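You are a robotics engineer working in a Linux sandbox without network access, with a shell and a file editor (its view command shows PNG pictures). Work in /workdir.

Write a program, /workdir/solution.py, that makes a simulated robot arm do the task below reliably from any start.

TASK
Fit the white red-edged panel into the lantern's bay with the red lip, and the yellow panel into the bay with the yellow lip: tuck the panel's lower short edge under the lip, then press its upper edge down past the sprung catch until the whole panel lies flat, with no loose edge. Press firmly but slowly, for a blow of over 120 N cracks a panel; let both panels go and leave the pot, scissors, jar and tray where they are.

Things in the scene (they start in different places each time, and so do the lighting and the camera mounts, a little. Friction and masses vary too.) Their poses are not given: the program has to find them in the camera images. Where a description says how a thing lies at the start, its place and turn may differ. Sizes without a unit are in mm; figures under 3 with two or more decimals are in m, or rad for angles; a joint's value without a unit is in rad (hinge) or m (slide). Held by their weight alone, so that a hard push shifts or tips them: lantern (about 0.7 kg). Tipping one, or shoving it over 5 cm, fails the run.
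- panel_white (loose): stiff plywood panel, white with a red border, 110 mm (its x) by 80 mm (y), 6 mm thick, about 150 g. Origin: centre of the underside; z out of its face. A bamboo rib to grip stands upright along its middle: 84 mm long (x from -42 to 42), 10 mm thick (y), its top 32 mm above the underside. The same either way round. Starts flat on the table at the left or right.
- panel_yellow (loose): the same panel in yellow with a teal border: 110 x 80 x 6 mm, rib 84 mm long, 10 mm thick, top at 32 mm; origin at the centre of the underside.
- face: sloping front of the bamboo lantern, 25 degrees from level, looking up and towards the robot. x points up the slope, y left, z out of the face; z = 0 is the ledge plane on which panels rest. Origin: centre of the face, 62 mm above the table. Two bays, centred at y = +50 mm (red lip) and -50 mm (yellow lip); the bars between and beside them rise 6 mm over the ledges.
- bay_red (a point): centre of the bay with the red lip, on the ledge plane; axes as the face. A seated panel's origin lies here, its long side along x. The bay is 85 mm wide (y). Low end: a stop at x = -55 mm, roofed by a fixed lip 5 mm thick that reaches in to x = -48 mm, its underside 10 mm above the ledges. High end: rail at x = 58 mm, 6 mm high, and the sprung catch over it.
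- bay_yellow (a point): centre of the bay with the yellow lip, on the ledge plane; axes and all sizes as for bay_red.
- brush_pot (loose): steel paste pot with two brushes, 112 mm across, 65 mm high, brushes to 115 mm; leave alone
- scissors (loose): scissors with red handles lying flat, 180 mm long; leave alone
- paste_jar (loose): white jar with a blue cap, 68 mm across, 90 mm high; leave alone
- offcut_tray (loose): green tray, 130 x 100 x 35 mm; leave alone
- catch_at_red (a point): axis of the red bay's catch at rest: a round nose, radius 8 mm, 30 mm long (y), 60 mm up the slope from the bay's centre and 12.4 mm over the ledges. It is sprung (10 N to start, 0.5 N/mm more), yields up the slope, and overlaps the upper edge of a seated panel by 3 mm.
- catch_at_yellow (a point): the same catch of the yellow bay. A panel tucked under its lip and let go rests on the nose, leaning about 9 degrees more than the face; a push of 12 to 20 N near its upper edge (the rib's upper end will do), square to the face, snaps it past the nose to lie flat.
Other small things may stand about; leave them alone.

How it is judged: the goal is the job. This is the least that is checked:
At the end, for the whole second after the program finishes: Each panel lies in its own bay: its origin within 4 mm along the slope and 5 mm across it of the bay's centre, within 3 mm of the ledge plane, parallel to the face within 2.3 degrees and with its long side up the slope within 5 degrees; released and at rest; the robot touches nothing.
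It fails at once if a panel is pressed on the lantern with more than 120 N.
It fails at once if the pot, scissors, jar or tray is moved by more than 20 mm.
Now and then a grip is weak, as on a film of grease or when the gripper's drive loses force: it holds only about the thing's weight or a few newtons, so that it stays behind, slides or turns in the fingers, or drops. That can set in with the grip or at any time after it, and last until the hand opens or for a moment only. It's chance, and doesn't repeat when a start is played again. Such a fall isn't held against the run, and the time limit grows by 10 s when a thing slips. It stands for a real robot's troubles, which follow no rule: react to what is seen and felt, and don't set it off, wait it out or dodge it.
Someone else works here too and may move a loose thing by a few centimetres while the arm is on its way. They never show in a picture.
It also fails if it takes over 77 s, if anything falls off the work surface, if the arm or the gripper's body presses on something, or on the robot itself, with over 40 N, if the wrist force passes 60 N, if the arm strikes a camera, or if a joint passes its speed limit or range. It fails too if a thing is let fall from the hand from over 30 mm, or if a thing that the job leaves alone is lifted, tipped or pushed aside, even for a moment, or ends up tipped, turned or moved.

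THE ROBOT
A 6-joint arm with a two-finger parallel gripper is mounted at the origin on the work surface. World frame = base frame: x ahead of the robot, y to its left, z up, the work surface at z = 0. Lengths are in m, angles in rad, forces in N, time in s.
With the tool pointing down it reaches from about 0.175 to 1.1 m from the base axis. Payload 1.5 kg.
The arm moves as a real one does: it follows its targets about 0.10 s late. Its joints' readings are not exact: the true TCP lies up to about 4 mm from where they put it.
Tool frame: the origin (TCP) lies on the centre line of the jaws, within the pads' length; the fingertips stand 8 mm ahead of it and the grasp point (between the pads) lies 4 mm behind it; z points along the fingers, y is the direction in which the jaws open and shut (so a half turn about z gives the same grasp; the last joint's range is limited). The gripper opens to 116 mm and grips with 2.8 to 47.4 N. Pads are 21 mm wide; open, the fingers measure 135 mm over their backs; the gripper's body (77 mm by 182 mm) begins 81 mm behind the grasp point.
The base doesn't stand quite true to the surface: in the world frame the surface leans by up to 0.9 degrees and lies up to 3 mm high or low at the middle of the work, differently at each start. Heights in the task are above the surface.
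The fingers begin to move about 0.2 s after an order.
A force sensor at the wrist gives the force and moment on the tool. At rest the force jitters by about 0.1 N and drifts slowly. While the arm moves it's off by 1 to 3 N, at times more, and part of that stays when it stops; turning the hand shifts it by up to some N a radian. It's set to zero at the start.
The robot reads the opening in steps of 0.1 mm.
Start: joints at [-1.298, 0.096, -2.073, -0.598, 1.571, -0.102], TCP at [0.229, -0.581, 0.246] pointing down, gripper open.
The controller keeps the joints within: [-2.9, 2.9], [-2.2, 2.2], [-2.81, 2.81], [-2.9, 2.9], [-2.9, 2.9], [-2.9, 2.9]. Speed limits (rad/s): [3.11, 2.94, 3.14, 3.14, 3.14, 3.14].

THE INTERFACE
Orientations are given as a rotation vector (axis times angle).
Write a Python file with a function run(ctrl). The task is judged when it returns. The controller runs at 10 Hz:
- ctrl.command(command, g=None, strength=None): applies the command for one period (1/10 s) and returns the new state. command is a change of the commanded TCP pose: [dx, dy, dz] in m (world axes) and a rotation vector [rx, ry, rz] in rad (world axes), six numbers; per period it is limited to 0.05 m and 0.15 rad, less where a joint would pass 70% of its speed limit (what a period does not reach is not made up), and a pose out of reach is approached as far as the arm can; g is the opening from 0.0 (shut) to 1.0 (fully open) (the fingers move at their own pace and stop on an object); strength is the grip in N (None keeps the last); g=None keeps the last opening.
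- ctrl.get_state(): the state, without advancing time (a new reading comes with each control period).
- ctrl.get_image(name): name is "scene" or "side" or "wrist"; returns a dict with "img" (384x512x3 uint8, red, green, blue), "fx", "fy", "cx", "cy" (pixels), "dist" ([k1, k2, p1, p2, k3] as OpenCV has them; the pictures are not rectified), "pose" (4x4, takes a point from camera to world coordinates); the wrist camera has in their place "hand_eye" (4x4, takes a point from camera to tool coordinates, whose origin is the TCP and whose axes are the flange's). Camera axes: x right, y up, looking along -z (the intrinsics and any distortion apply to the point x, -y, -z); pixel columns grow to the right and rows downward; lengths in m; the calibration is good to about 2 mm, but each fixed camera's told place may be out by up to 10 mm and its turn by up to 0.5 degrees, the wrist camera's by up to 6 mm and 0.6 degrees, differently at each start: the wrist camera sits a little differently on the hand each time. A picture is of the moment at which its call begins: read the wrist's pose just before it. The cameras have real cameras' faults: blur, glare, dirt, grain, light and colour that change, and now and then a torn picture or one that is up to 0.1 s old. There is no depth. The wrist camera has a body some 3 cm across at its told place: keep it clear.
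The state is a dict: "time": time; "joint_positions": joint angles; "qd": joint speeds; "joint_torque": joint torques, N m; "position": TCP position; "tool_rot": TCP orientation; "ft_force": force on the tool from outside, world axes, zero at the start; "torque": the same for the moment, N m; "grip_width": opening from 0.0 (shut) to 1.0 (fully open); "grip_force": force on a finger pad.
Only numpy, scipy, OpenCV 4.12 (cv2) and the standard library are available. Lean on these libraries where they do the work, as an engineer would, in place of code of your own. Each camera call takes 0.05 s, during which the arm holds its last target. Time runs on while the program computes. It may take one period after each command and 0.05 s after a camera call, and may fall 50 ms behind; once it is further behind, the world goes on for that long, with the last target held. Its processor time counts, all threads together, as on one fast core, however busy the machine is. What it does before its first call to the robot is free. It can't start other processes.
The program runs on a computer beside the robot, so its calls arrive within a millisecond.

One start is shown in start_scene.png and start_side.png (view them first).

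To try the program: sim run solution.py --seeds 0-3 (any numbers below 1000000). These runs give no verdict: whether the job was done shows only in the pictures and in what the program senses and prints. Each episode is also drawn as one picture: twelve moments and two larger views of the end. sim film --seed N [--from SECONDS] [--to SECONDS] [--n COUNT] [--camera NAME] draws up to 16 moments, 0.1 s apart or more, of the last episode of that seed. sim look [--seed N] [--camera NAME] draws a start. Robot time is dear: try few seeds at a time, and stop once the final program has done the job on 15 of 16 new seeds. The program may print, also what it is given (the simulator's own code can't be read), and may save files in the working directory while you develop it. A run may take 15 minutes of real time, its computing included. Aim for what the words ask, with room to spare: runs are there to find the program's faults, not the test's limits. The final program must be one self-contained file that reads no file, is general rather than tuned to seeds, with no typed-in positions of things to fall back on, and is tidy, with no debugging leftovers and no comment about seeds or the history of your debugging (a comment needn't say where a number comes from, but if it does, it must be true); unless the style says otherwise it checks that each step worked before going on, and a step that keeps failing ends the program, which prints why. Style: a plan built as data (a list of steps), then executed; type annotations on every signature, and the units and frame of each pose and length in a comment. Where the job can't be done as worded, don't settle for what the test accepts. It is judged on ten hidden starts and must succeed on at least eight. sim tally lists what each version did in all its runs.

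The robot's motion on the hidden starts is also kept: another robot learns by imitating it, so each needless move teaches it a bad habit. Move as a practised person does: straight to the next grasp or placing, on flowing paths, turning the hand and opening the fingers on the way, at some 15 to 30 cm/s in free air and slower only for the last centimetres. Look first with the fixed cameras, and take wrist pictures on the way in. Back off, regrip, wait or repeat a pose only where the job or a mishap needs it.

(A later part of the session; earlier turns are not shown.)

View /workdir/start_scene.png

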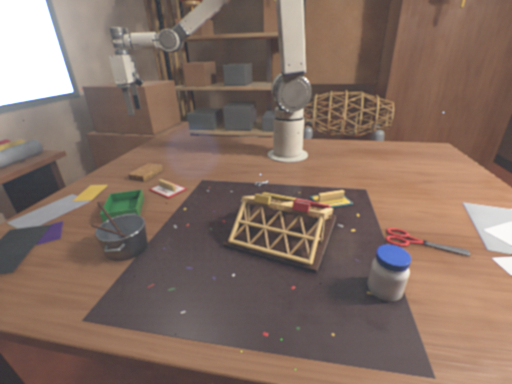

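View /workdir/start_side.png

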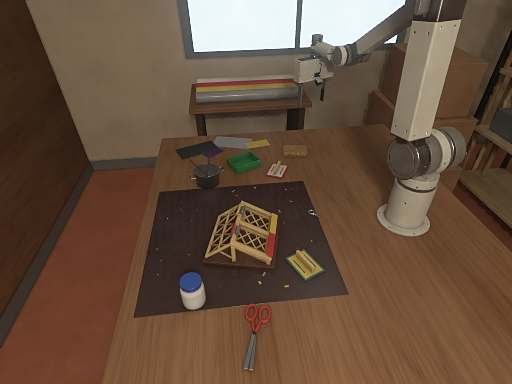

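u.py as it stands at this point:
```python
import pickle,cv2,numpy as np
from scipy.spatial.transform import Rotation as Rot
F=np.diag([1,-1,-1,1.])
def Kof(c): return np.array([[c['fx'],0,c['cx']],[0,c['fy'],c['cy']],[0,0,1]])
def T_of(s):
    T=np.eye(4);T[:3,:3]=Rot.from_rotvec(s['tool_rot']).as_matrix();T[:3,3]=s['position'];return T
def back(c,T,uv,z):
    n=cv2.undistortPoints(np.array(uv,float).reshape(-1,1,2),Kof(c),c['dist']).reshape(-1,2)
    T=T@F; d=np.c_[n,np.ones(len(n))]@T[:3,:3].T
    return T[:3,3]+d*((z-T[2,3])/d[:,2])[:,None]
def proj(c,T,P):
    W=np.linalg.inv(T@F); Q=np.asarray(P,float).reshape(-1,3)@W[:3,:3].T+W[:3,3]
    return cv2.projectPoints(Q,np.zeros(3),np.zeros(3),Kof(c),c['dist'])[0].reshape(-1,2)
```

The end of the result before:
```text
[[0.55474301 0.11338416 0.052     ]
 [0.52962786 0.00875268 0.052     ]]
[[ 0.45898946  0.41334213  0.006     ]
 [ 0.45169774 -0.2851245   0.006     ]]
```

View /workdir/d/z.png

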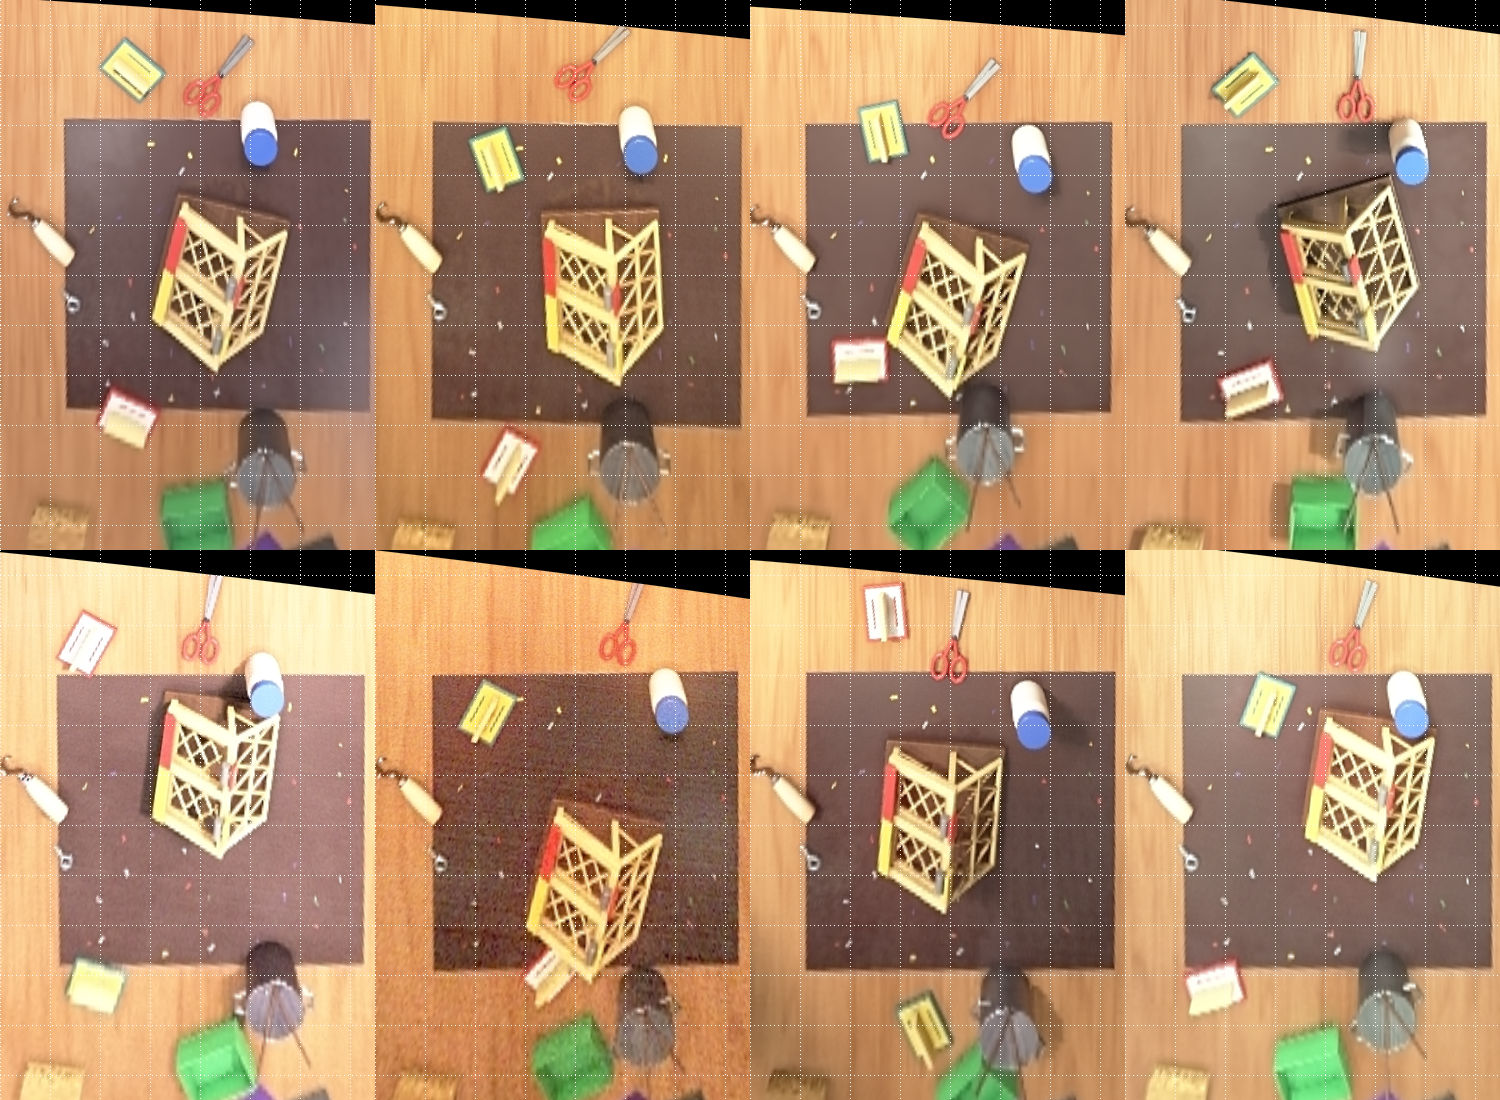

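```bash
cd /workdir; cat > cap1.py <<'E'
import pickle, numpy as np
from scipy.spatial.transform import Rotation as Rot
def run(ctrl):
    s=ctrl.get_state(); P=[s['position'].copy(),Rot.from_rotvec(s['tool_rot'])]
    log=[];shots=[]
    def ori(yaw,tilt,roll=0): return Rot.from_euler('ZYX',[yaw,-tilt,180+roll],degrees=True)
    def go(p,R,g=None,v=.25,settle=4):
        p=np.array(p);p0,R0=P;rv=(R*R0.inv()).as_rotvec()
        n=int(max(np.linalg.norm(p-p0)/v,np.linalg.norm(rv)/.7)*15)+2
        for i in range(1,n+1+settle):
            t=min(1,i/n);t=t*t*(3-2*t)
            q=p0+(p-p0)*t;Q=Rot.from_rotvec(rv*t)*R0
            s=ctrl.command(np.r_[q-P[0],(Q*P[1].inv()).as_rotvec()],g);P[:]=q,Q
            log.append((s,q,Q.as_rotvec()))
    def shot():
        s=ctrl.get_state();shots.append((s,ctrl.get_image('wrist')))
    shot()
    go([.45,-.285,.12],ori(-20,0),.4);shot()
    go([.45,-.285,.06],ori(-20,0),.4);shot()
    go([.45,-.2,.2],ori(-13.5,0),.1,settle=0)
    y=np.radians(-13.5);c=np.array([.596,.048,.062]);ex=np.array([np.cos(y),np.sin(y),0]);ey=np.array([-np.sin(y),np.cos(y),0]);ez=np.array([0,0,1])
    go(c-.1*ex+.13*ez,ori(-13.5,20),.1);shot()
    go(c-.08*ex+.07*ez,ori(-13.5,25),1);shot()
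    go(c-.04*ex+.05*ez+.05*ey,ori(-13.5,40),1);shot()
    go(c-.04*ex+.05*ez-.05*ey,ori(-13.5,40),1);shot()
    go(c-.11*ex+.02*ez,ori(-13.5,60),1);shot()
    go(c+.0*ex+.1*ez,ori(-13.5,0),1);shot()
    go(c+.06*ey+.09*ez,ori(-13.5-90,45),1);shot()
    go(c-.06*ey+.09*ez,ori(-13.5+90,45),1);shot()
    go([.459,.413,.17],ori(-30,0),.4);shot()
    go([.459,.413,.06],ori(-30,0),.0,settle=10);shot()
    pickle.dump((log,shots),open('d/close.pkl','wb'))
E
sim run cap1.py --seeds 2; python - <<'E'
from u import *
log,shots=pickle.load(open('d/close.pkl','rb'))
ims=[cv2.resize(c['img'][...,::-1],None,fx=1.5,fy=1.5,interpolation=cv2.INTER_CUBIC) for s,c in shots]
for j,k in enumerate((1,7)):
  cv2.imwrite(f'd/z{j}.png',np.vstack([np.hstack(ims[k+i:k+i+2]) for i in (0,2,4)]))
np.set_printoptions(precision=4,suppress=True,linewidth=200)
for s,q,r in log[:75]: print(round(s['time'],2),q,(s['position']-q)*1e3,s['ft_force'].round(1),round(s['grip_width'],3))
E
```

View /workdir/d/z0.png

View /workdir/d/z1.png

```text
seed 2: stopped at 29.07 s: the arm or the gripper's body pressed on something with over 40 N (29.07 s)
  peaks (forces smoothed over 0.04 s; joint_speed as a share of its limit): {'wrist_N': 71.74, 'joint_speed': 0.64}; upsets: ['panel_white was moved 19 mm at 1.6 s']
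seed 2 drawn, picture: /workdir/pics/film_9_2.png
1 run
Traceback (most recent call last):
  File "<stdin>", line 2, in <module>
FileNotFoundError: [Errno 2] No such file or directory: 'd/close.pkl'
```

```text
The path /workdir/d/z0.png does not exist. Please provide a valid path.
```

```text
The path /workdir/d/z1.png does not exist. Please provide a valid path.
```

View /workdir/pics/film_9_2.png

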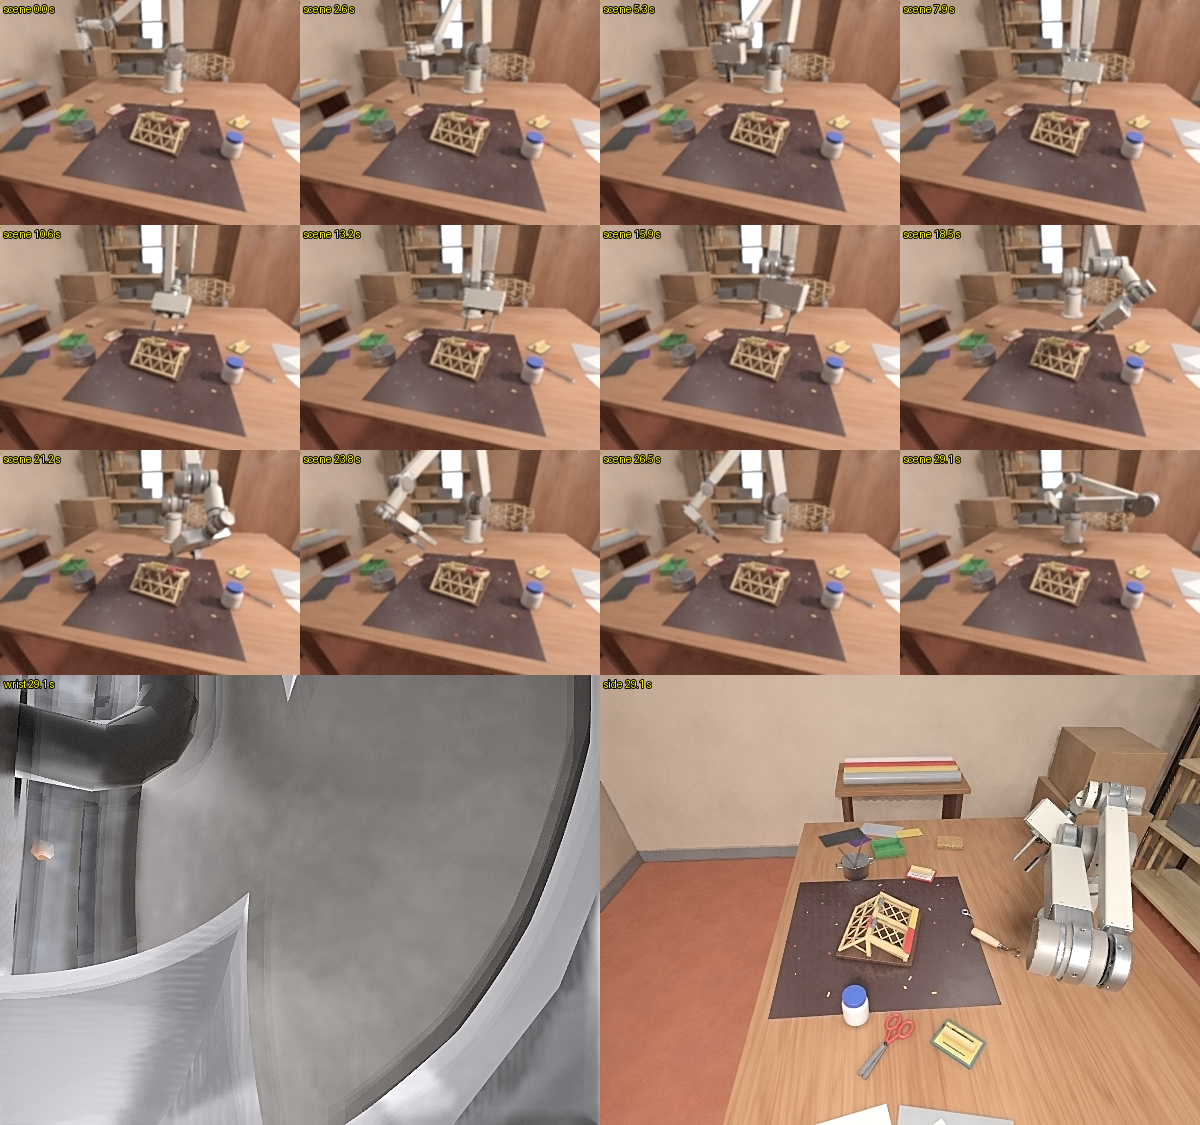

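```bash
cd /workdir; sed -i '/-13.5-90,45/d;/-13.5+90,45/d' cap1.py; sed -i 's|    go(\[.459,.413,.17\].*|    go(c+.03*ey+.09*ez,ori(-13.5-90,15),1);shot()\n    go(c+.1*ey+.09*ez-.05*ex,ori(-13.5,25),1);shot()\n&|' cap1.py;  sim run cap1.py --seeds 2; python - <<'E'
from u import *
log,shots=pickle.load(open('d/close.pkl','rb'))
ims=[cv2.resize(c['img'][...,::-1],None,fx=1.5,fy=1.5,interpolation=cv2.INTER_CUBIC) for s,c in shots]
for j,k in enumerate((1,7)):
  cv2.imwrite(f'd/z{j}.png',np.vstack([np.hstack(ims[k+i:k+i+2]) for i in (0,2,4)]))
np.set_printoptions(precision=4,suppress=True,linewidth=200)
for s,q,r in log[:75]: print(round(s['time'],2),q,((s['position']-q)*1e3).round(1),s['ft_force'].round(1),round(s['grip_width'],3))
for s,c in shots: print(s['time'],s['position'],s['joint_positions'],s['ft_force'],s['grip_width'])
E
```

View /workdir/d/z0.png

View /workdir/d/z1.png

```text
seed 2: ran (28.25 s)
  peaks (forces smoothed over 0.04 s; joint_speed as a share of its limit): {'wrist_N': 1.01, 'joint_speed': 0.47}; upsets: ['panel_white was moved 19 mm at 1.6 s']
seed 2 drawn, picture: /workdir/pics/film_10_2.png
1 run
0.15 [ 0.2303 -0.5796  0.2451] [-1.  -1.4  0.6] [-0.  0.  0.] 1.0
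0.25 [ 0.2333 -0.5756  0.2434] [-3.6 -5.2  2.5] [-0.  -0.5  0.1] 1.0
0.35 [ 0.238  -0.5692  0.2407] [-5.  -9.5  5.7] [-0.6 -0.9  0.2] 0.93
0.45 [ 0.2444 -0.5606  0.2371] [ -6.1 -10.6   6.1] [ 0.1 -0.6 -0.4] 0.822
0.55 [ 0.2522 -0.5502  0.2326] [ -7.1 -10.6   5.4] [0.1 0.3 0.4] 0.711
0.65 [ 0.2613 -0.538   0.2274] [ -7.9 -11.3   5.5] [-0.8  0.6  0.1] 0.598
0.75 [ 0.2715 -0.5243  0.2216] [ -8.6 -12.4   6. ] [ 0.3 -0.6 -0.3] 0.484
0.85 [ 0.2826 -0.5094  0.2153] [ -9.4 -13.5   6.5] [-0.  -0.1  0.2] 0.412
0.95 [ 0.2945 -0.4935  0.2085] [-10.  -14.3   6.8] [-0.2 -0.   0.4] 0.401
1.05 [ 0.3069 -0.4768  0.2014] [-10.6 -15.    7. ] [ 0.1 -0.6  0.2] 0.4
1.15 [ 0.3198 -0.4595  0.1941] [-11.  -15.4   7.2] [-0.2 -0.7  1.1] 0.4
1.25 [ 0.333  -0.4418  0.1866] [-11.3 -15.7   7.4] [ 0.  -0.5 -0.6] 0.4
1.35 [ 0.3462 -0.4241  0.1791] [-11.5 -15.8   7.8] [-0.9 -0.3 -1.2] 0.4
1.45 [ 0.3594 -0.4065  0.1716] [-11.3 -15.9   9.4] [ 0.2  0.2 -1.2] 0.4
1.55 [ 0.3723 -0.3892  0.1642] [-10.8 -16.   11. ] [ 0.3  0.4 -0.6] 0.4
1.65 [ 0.3848 -0.3724  0.1571] [-10.5 -15.5  11.1] [-0.1  0.2 -0.1] 0.4
1.75 [ 0.3967 -0.3565  0.1504] [-10.  -14.7  10.6] [ 0.  -0.8 -0.4] 0.4
1.85 [ 0.4078 -0.3416  0.144 ] [ -9.3 -13.7  10.1] [ 0.3  0.3 -0.5] 0.4
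1.95 [ 0.418  -0.328   0.1382] [ -8.5 -12.5   9.6] [-1.   0.3 -0.2] 0.4
2.05 [ 0.427  -0.3158  0.1331] [ -7.5 -11.1   9. ] [ 0.3 -0.5  0. ] 0.4
2.15 [ 0.4349 -0.3053  0.1286] [-6.4 -9.6  7.9] [-0.1  0.1 -0.2] 0.4
2.25 [ 0.4412 -0.2968  0.125 ] [-5.3 -8.   6. ] [-0.7 -0.   0.1] 0.4
2.35 [ 0.446  -0.2904  0.1223] [-4.1 -6.1  4.1] [ 0.3  0.6 -0.1] 0.4
2.45 [ 0.449  -0.2864  0.1206] [-2.7 -4.1  2.6] [-0.1  0.3 -0.4] 0.4
2.55 [ 0.45  -0.285  0.12 ] [-1.1 -1.8  1.4] [-0.2  0.3 -0.2] 0.4
2.65 [ 0.45  -0.285  0.12 ] [-0.1 -0.5  0.8] [ 0.2  0.2 -0.1] 0.4
2.75 [ 0.45  -0.285  0.12 ] [-0.1 -0.5  0.8] [0.2 0.  0.1] 0.4
2.85 [ 0.45  -0.285  0.12 ] [-0.  -0.5  0.8] [ 0.1 -0.   0.2] 0.4
2.95 [ 0.45  -0.285  0.12 ] [ 0.  -0.4  0.8] [ 0.1 -0.2  0.2] 0.4
3.1 [ 0.45   -0.285   0.1138] [ 0.6 -0.9  6.6] [0.1 0.2 0.4] 0.4
3.2 [ 0.45   -0.285   0.0989] [ 1.7 -1.8 15.7] [-0.2 -0.3  1.2] 0.4
3.3 [ 0.45   -0.285   0.0811] [ 1.5 -1.6 18.8] [ 0.2 -0.7  0.7] 0.4
3.4 [ 0.45   -0.285   0.0662] [ 0.5 -0.8 15.3] [ 0.1  0.2 -0. ] 0.4
3.5 [ 0.45  -0.285  0.06 ] [-0.7  0.1  6.1] [-0.1  0.1 -0.6] 0.4
3.6 [ 0.45  -0.285  0.06 ] [-1.2  0.5 -0.9] [ 0.1  0.1 -0.3] 0.4
3.7 [ 0.45  -0.285  0.06 ] [-0.7  0.1 -0.9] [-0.   0.1  0.1] 0.4
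3.8 [ 0.45  -0.285  0.06 ] [-0.6  0.1 -0.8] [0.  0.1 0.1] 0.4
3.9 [ 0.45  -0.285  0.06 ] [-0.6  0.  -0.8] [0.  0.  0.1] 0.4
4.05 [ 0.45   -0.283   0.0633] [-0.1 -2.2 -2.8] [ 0.7 -0.4 -0.7] 0.4
4.15 [ 0.45   -0.2776  0.0722] [ 1.3 -6.5 -6.4] [-0.5 -0.4 -0.2] 0.4
4.25 [ 0.45   -0.2695  0.0856] [  0.6  -8.3 -11. ] [ 0.4  0.1 -0.5] 0.33
4.35 [ 0.45   -0.2595  0.1021] [  0.7 -10.1 -13.7] [-0.4  0.1 -0.8] 0.222
4.45 [ 0.45   -0.2483  0.1205] [  0.9 -11.2 -15.2] [ 0.1  0.9 -0.4] 0.124
4.55 [ 0.45   -0.2367  0.1395] [  1.1 -11.7 -15.5] [-0.   0.5 -0.4] 0.102
4.65 [ 0.45   -0.2255  0.1579] [  1.2 -11.4 -14.7] [ 0.  -0.5  0.7] 0.1
4.75 [ 0.45   -0.2155  0.1744] [  1.2 -10.3 -12.9] [0.6 0.1 0.3] 0.1
4.85 [ 0.45   -0.2074  0.1878] [  0.1  -7.8 -11. ] [ 0.2  0.8 -0.2] 0.1
4.95 [ 0.45   -0.202   0.1967] [-1.5 -4.3 -8.6] [ 0.   0.3 -0.1] 0.1
5.05 [ 0.45 -0.2   0.2 ] [-2.5 -0.6 -4.6] [-0.6  0.5 -0. ] 0.1
5.15 [ 0.4504 -0.1976  0.1999] [-1.9 -1.3 -0.7] [-0.2 -0.3  0.2] 0.1
5.25 [ 0.4517 -0.1907  0.1997] [-1.6 -5.9  0.1] [ 0.2 -0.1  0.1] 0.1
5.35 [ 0.4536 -0.1799  0.1994] [  0.1 -11.3   2.5] [ 0.  -0.3 -0. ] 0.1
5.45 [ 0.4562 -0.1658  0.199 ] [  0.5 -14.7   3.6] [-0.1 -0.6 -0. ] 0.1
5.55 [ 0.4592 -0.1488  0.1985] [ -1.4 -16.    2.3] [-0.7  0.1  0.1] 0.1
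5.65 [ 0.4626 -0.1297  0.1979] [ -2.6 -17.3   1.6] [-0.3  0.3 -0.5] 0.1
5.75 [ 0.4664 -0.1088  0.1973] [ -2.8 -18.9   1.8] [ 0.4 -0.3 -0.1] 0.1
5.85 [ 0.4703 -0.0868  0.1967] [ -2.9 -19.8   1.9] [-0.4 -0.6  0.2] 0.1
5.95 [ 0.4744 -0.0643  0.196 ] [ -2.9 -19.9   2.1] [-0.4 -0.1 -0.9] 0.1
6.05 [ 0.4784 -0.0418  0.1953] [ -2.8 -20.    3.8] [-1.1  0.4  1.3] 0.1
6.15 [ 0.4824 -0.0198  0.1947] [ -2.5 -19.5   5.2] [-0.2  1.1 -0. ] 0.1
6.25 [0.4861 0.001  0.1941] [ -2.5 -18.4   5.2] [-0.3 -0.7  0.4] 0.1
6.35 [0.4896 0.0202 0.1935] [ -2.4 -16.8   5. ] [-0.2  1.7  0. ] 0.1
6.45 [0.4926 0.0371 0.193 ] [ -2.2 -14.6   4.7] [0.5 0.4 0.5] 0.1
6.55 [0.4952 0.0512 0.1926] [ -1.9 -11.9   4.5] [ 0.7  0.3 -0.3] 0.1
6.65 [0.4971 0.062  0.1923] [-1.9 -8.7  4. ] [-0.2 -0.1 -0.9] 0.1
6.75 [0.4983 0.0689 0.1921] [-2.1 -5.3  2.8] [0.8 0.8 0.1] 0.1
6.85 [0.4988 0.0713 0.192 ] [-2.2 -1.8  0.9] [0.3 0.5 0.3] 0.1
6.95 [0.4988 0.0713 0.192 ] [-2.2 -0.  -0.5] [-0.1  0.5 -0. ] 0.1
7.05 [0.4988 0.0713 0.192 ] [-2.1 -0.2 -0.7] [-0.2  0.1  0.2] 0.1
7.15 [0.4988 0.0713 0.192 ] [-2.  -0.3 -0.7] [-0.2  0.2  0.3] 0.1
7.25 [0.4988 0.0713 0.192 ] [-1.6 -0.3 -0.4] [-0.5  0.   0.2] 0.1
7.4 [0.5008 0.0709 0.1858] [-1.3  0.2  6.7] [-0.4  0.4  0.5] 0.1
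7.5 [0.5056 0.0697 0.1709] [-1.1  0.9 18.1] [0.1 0.2 0.8] 0.1
7.6 [0.5114 0.0683 0.1531] [ 0.4  1.4 23.9] [ 0.5 -0.2  1.3] 0.17
7.7 [0.5162 0.0672 0.1382] [ 1.   1.5 20.1] [ 0.3  0.4 -0.4] 0.277
0.0 [ 0.2292 -0.5809  0.2457] [-1.2975  0.096  -2.0738 -0.5975  1.5708 -0.1025] [0. 0. 0.] 1.0001723840717118
2.95 [ 0.45   -0.2854  0.1208] [-0.6857  0.1518 -2.3654 -0.9478  1.5712 -0.3365] [ 0.1205 -0.1629  0.1709] 0.40027581451473887
3.9 [ 0.4494 -0.285   0.0592] [-0.6857  0.3113 -2.3791 -1.118   1.5712 -0.3365] [0.0007 0.0085 0.1351] 0.40027581451473887
7.25 [0.4971 0.0711 0.1916] [ 0.0612 -0.0398 -2.5684 -1.2919  1.4704  0.2794] [-0.4772  0.0359  0.1889] 0.10032752973625238
8.2 [0.5203 0.067  0.1336] [ 0.0612  0.2568 -2.5664 -1.6759  1.4469  0.2698] [0.0127 0.1213 0.2381] 0.8408895018100329
9.35 [0.5684 0.1045 0.1137] [ 0.1756  0.5866 -2.4637 -2.1369  1.3094  0.3228] [0.0727 0.1886 0.2672] 1.0001723840717118
10.6 [0.546  0.0083 0.1131] [-0.0515  0.5987 -2.5414 -2.2614  1.4524  0.1415] [-0.1779  0.0891  0.0256] 1.0001723840717118
11.95 [0.501  0.08   0.0905] [ 0.2047  1.018  -2.4733 -2.8989  1.1865  0.2398] [-0.0166  0.1189  0.6753] 1.0001723840717118
14.8 [0.6079 0.0555 0.171 ] [-0.0117  0.1894 -2.1517 -0.7504  1.5652  0.2239] [-0.2569  0.1874 -0.3702] 1.0001723840717118
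18.85 [0.6157 0.0844 0.1613] [ 0.1173  0.2527 -2.0809 -0.6679  1.3455  1.9358] [-0.1071 -0.1601 -0.0272] 1.0001723840717118
22.8 [0.5834 0.1646 0.1615] [ 0.245   0.2639 -2.3644 -1.4293  1.3733  0.4448] [-0.2051 -0.3918  0.0034] 1.0001723840717118
25.05 [0.4713 0.4199 0.1789] [ 0.6218  0.2122 -2.1022 -0.7269  1.583   1.1454] [-0.06   -0.189   0.0197] 0.40027581451473887
26.9 [0.4717 0.4202 0.0691] [ 0.6218  0.4214 -2.1414 -0.9756  1.583   1.1454] [-0.1478 -0.2725  0.1331] 0.0041372177210825724
```

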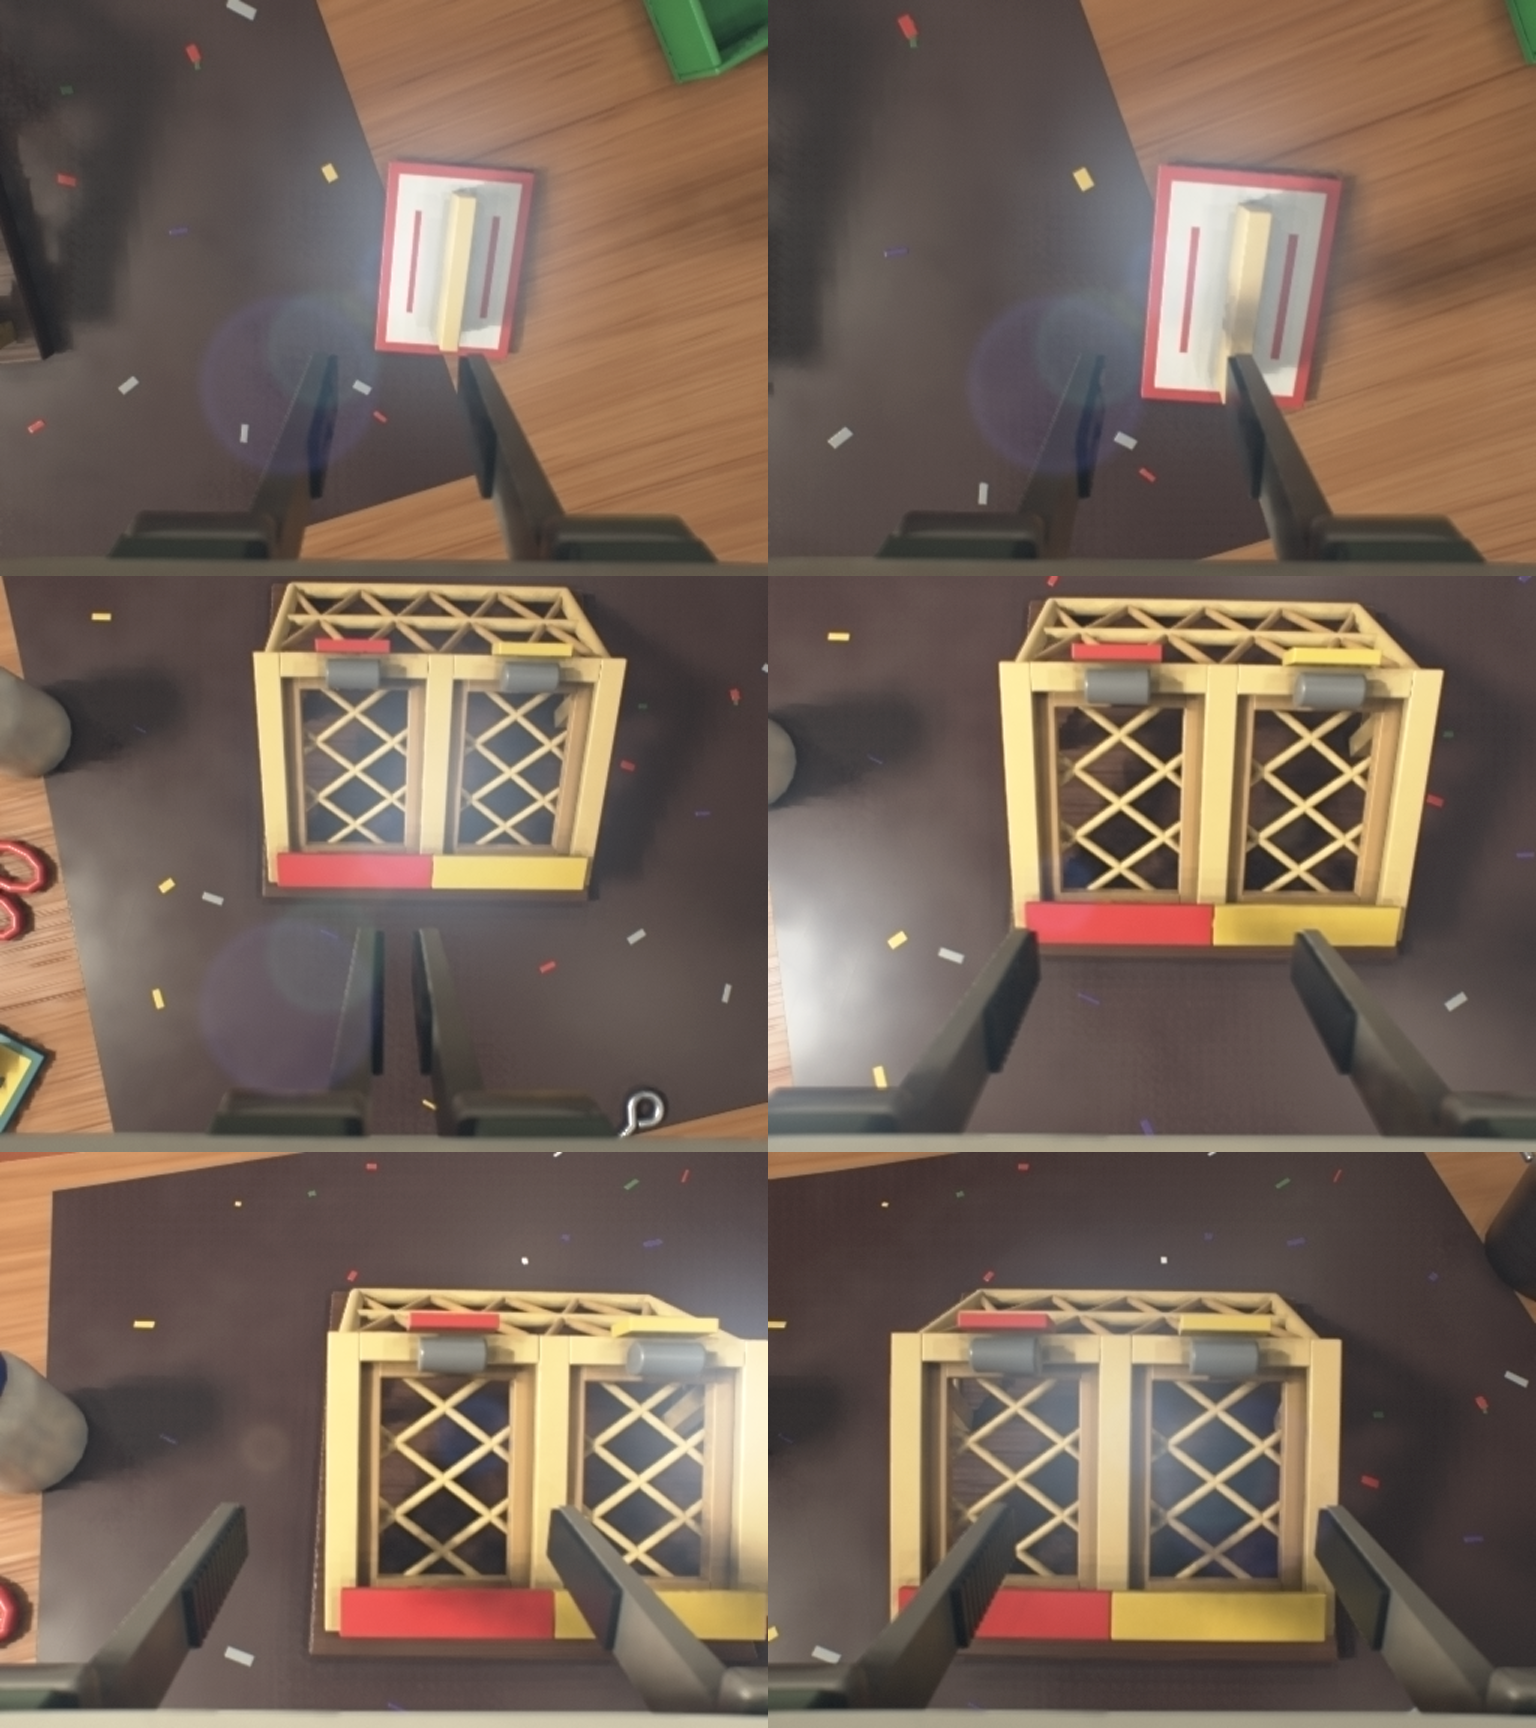

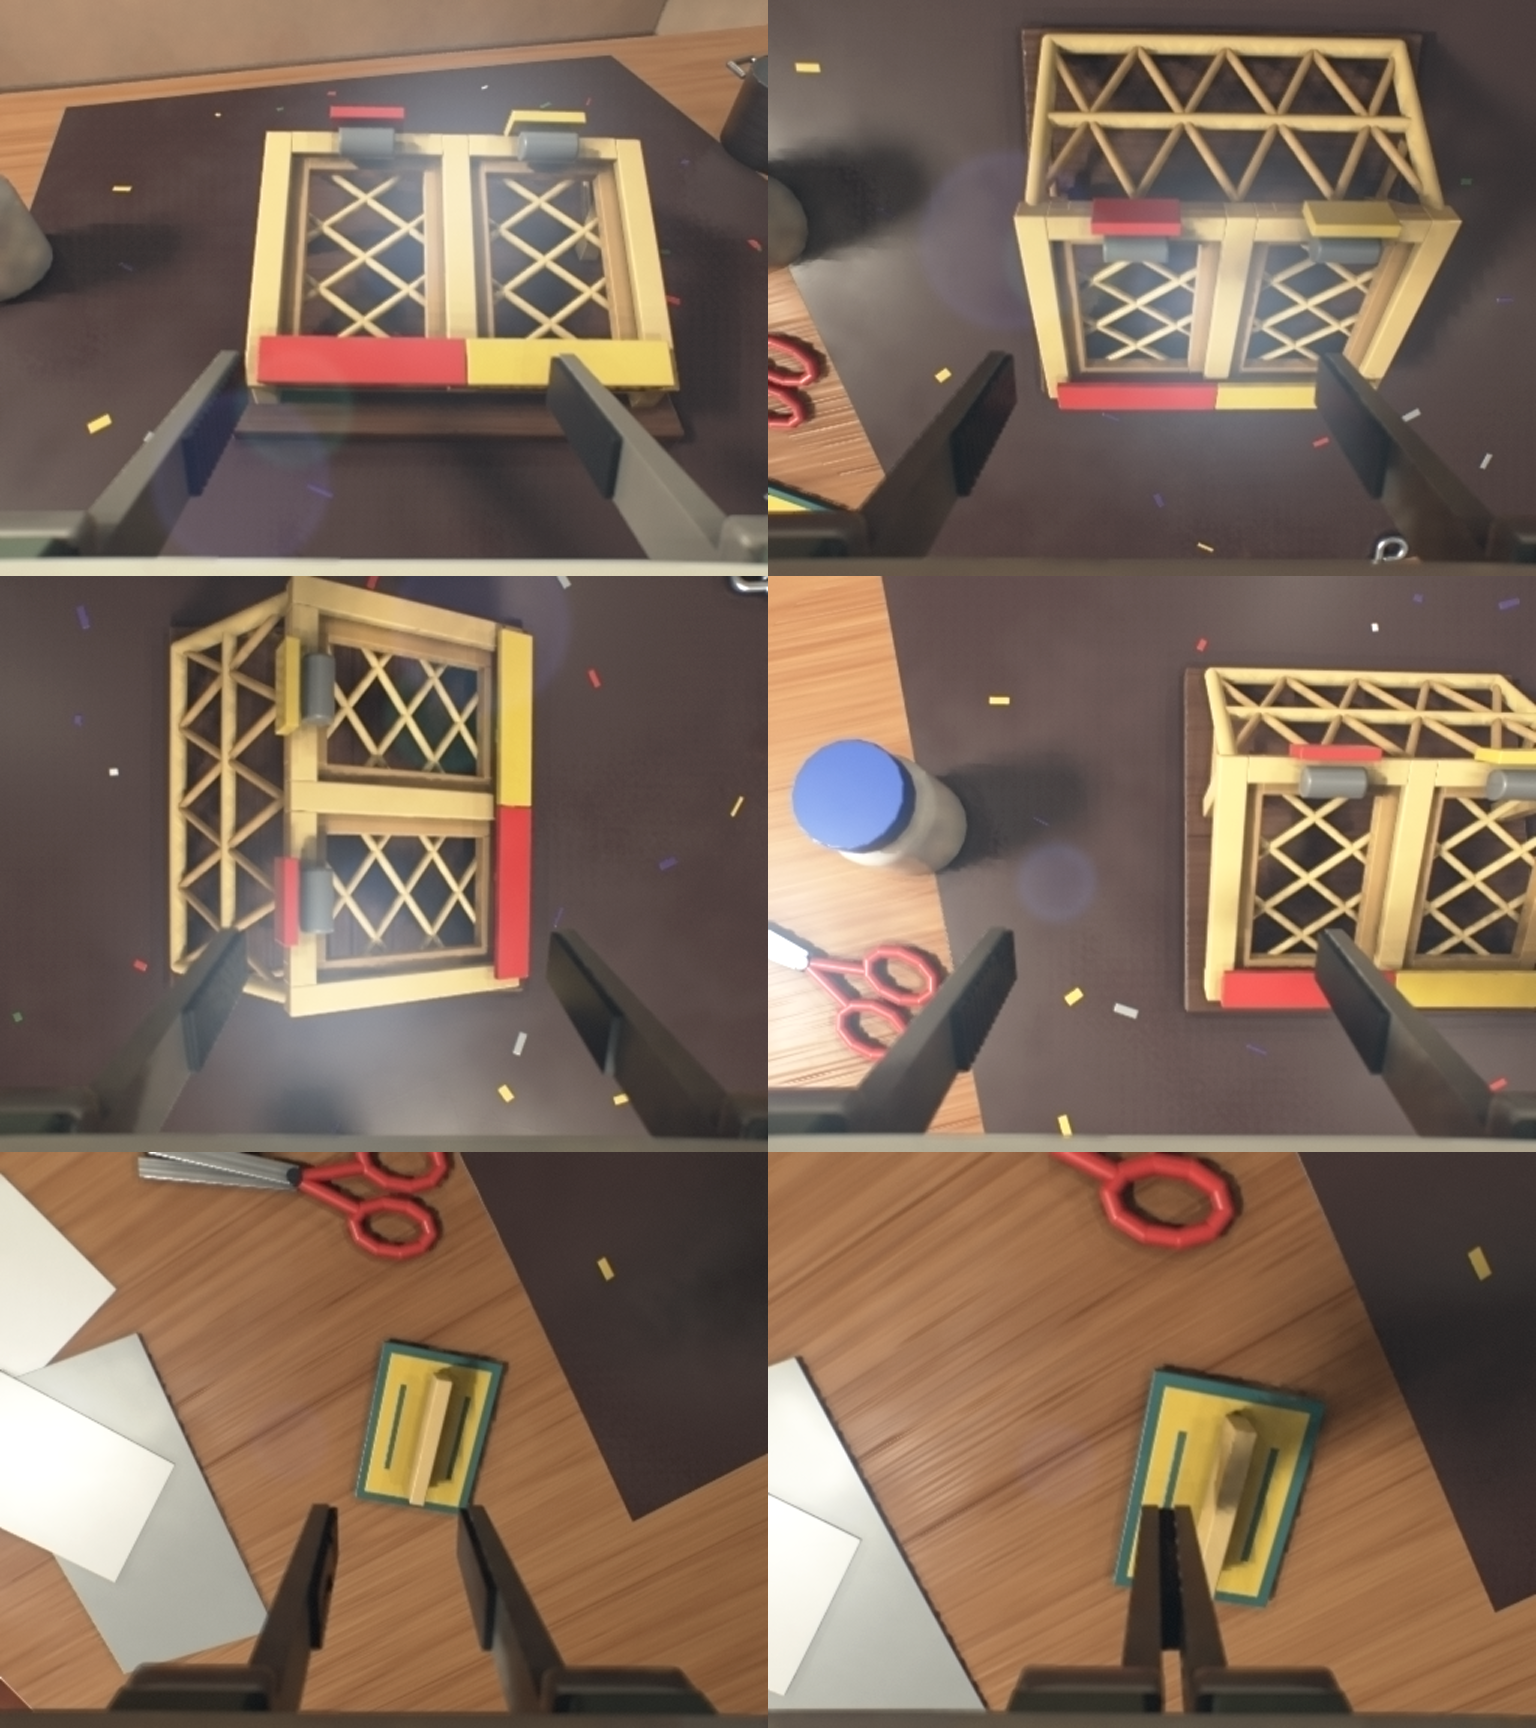

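```bash
cd /workdir; cat > meas.py <<'E'
from u import *
from scipy.optimize import least_squares
np.set_printoptions(precision=2,suppress=True,linewidth=200)
log,shots=pickle.load(open('d/close.pkl','rb'))
def TT(v): 
    T=np.eye(4);T[:3,:3]=Rot.from_rotvec(v[3:]).as_matrix();T[:3,3]=v[:3];return T
F0=np.eye(4);F0[:3,:3]=Rot.from_euler('ZY',[-13.5,-25],degrees=True).as_matrix();F0[:3,3]=[.596,.048,.062]
# hand-picked (1.5x) lip corners & outer top corners
obs={3:[(278,854-576),(587,857-576),(278,887-576),(586,889-576),(254,653-576),(626,659-576)],
4:[(1026-768,903-576),(1400-768,908-576),None,(1396-768,945-576),(1000-768,662-576),(1442-768,670-576)],
7:[(259,337),(668,342),(259,381),(674,386),(267,131),(640,141)],
8:[(1059-768,384),None,(1059-768,408),None,(1015-768,218),(1461-768,224)],
9:[(497,979-576),(502,630-576),(527,978-576),(531,634-576),(292,1015-576),None]}
def pts(g): return np.array([[-48,g[0],15],[-48,-g[0],15],[g[1],g[0],15],[g[1],-g[0],15],[g[2],g[3],6],[g[2],-g[3],6]])*1e-3
def res(x):
    T=F0@TT(x[:6]);r=[]
    for k,o in obs.items():
        s,c=shots[k];P=pts(x[6:10])@T[:3,:3].T+T[:3,3]
        uv=proj(c,T_of(s)@TT(np.r_[x[10:13],0,0,0])@c['hand_eye'],P)
        for a,b in zip(uv,o):
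            if b: r+=list(a-((np.array(b)+.5)/1.5-.5))
    return np.array(r)
o=least_squares(res,np.r_[np.zeros(6),100,-70,72,107,0,0,0],x_scale='jac');print(o.x[:6]*1e3,o.x[6:10],o.x[10:]*1e3,o.fun.std())
T=F0@TT(o.x[:6]);HE=TT(np.r_[o.x[10:13],0,0,0]);pickle.dump((T,HE),open('d/fit.pkl','wb'))
def rect(c,Tc,T,z,xr,yr,ppm):
    Y,X=np.meshgrid(np.arange(yr,-yr,-1/ppm),np.arange(xr,-xr,-1/ppm))
    P=np.c_[X.ravel(),Y.ravel(),X.ravel()*0+z]*1e-3@T[:3,:3].T+T[:3,3]
    uv=proj(c,Tc,P).reshape(*X.shape,2).astype(np.float32)
    im=cv2.remap(c['img'][...,::-1],uv[...,0],uv[...,1],cv2.INTER_CUBIC)
    for x in range(-200,200,10):
        if abs(x)<xr: im[int((xr-x)*ppm),::6]=(255,255,0) if x%50 else (255,0,0)
        if abs(x)<yr: im[::6,int((yr-x)*ppm)]=(255,255,0) if x%50 else (255,0,0)
    return im
s,c=shots[6];a=rect(c,T_of(s)@HE@c['hand_eye'],T,0,90,120,5)
s,c=shots[4];b=rect(c,T_of(s)@HE@c['hand_eye'],T,6,90,120,5)
cv2.imwrite('d/z0.png',np.vstack([a,b]))
D=[pickle.load(open(f'd/start_{k}.pkl','rb')) for k in (0,2)]
ims=[cv2.resize(cv2.convertScaleAbs(i[200:,:,::-1],alpha=1.6),None,fx=3,fy=3,interpolation=cv2.INTER_CUBIC) for i in [D[1]['wrist']['img'],shots[7][1]['img'],shots[12][1]['img']]]
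cv2.imwrite('d/z1.png',np.vstack(ims))
E
python meas.py
```

View /workdir/d/z0.png

View /workdir/d/z1.png

```text
[ -0.33 -26.53   1.02   7.12 -13.86 -13.27] [ 99.27 -69.58  70.18 106.46] [ 4.81 -1.67  1.97] 0.8976186076498385
```

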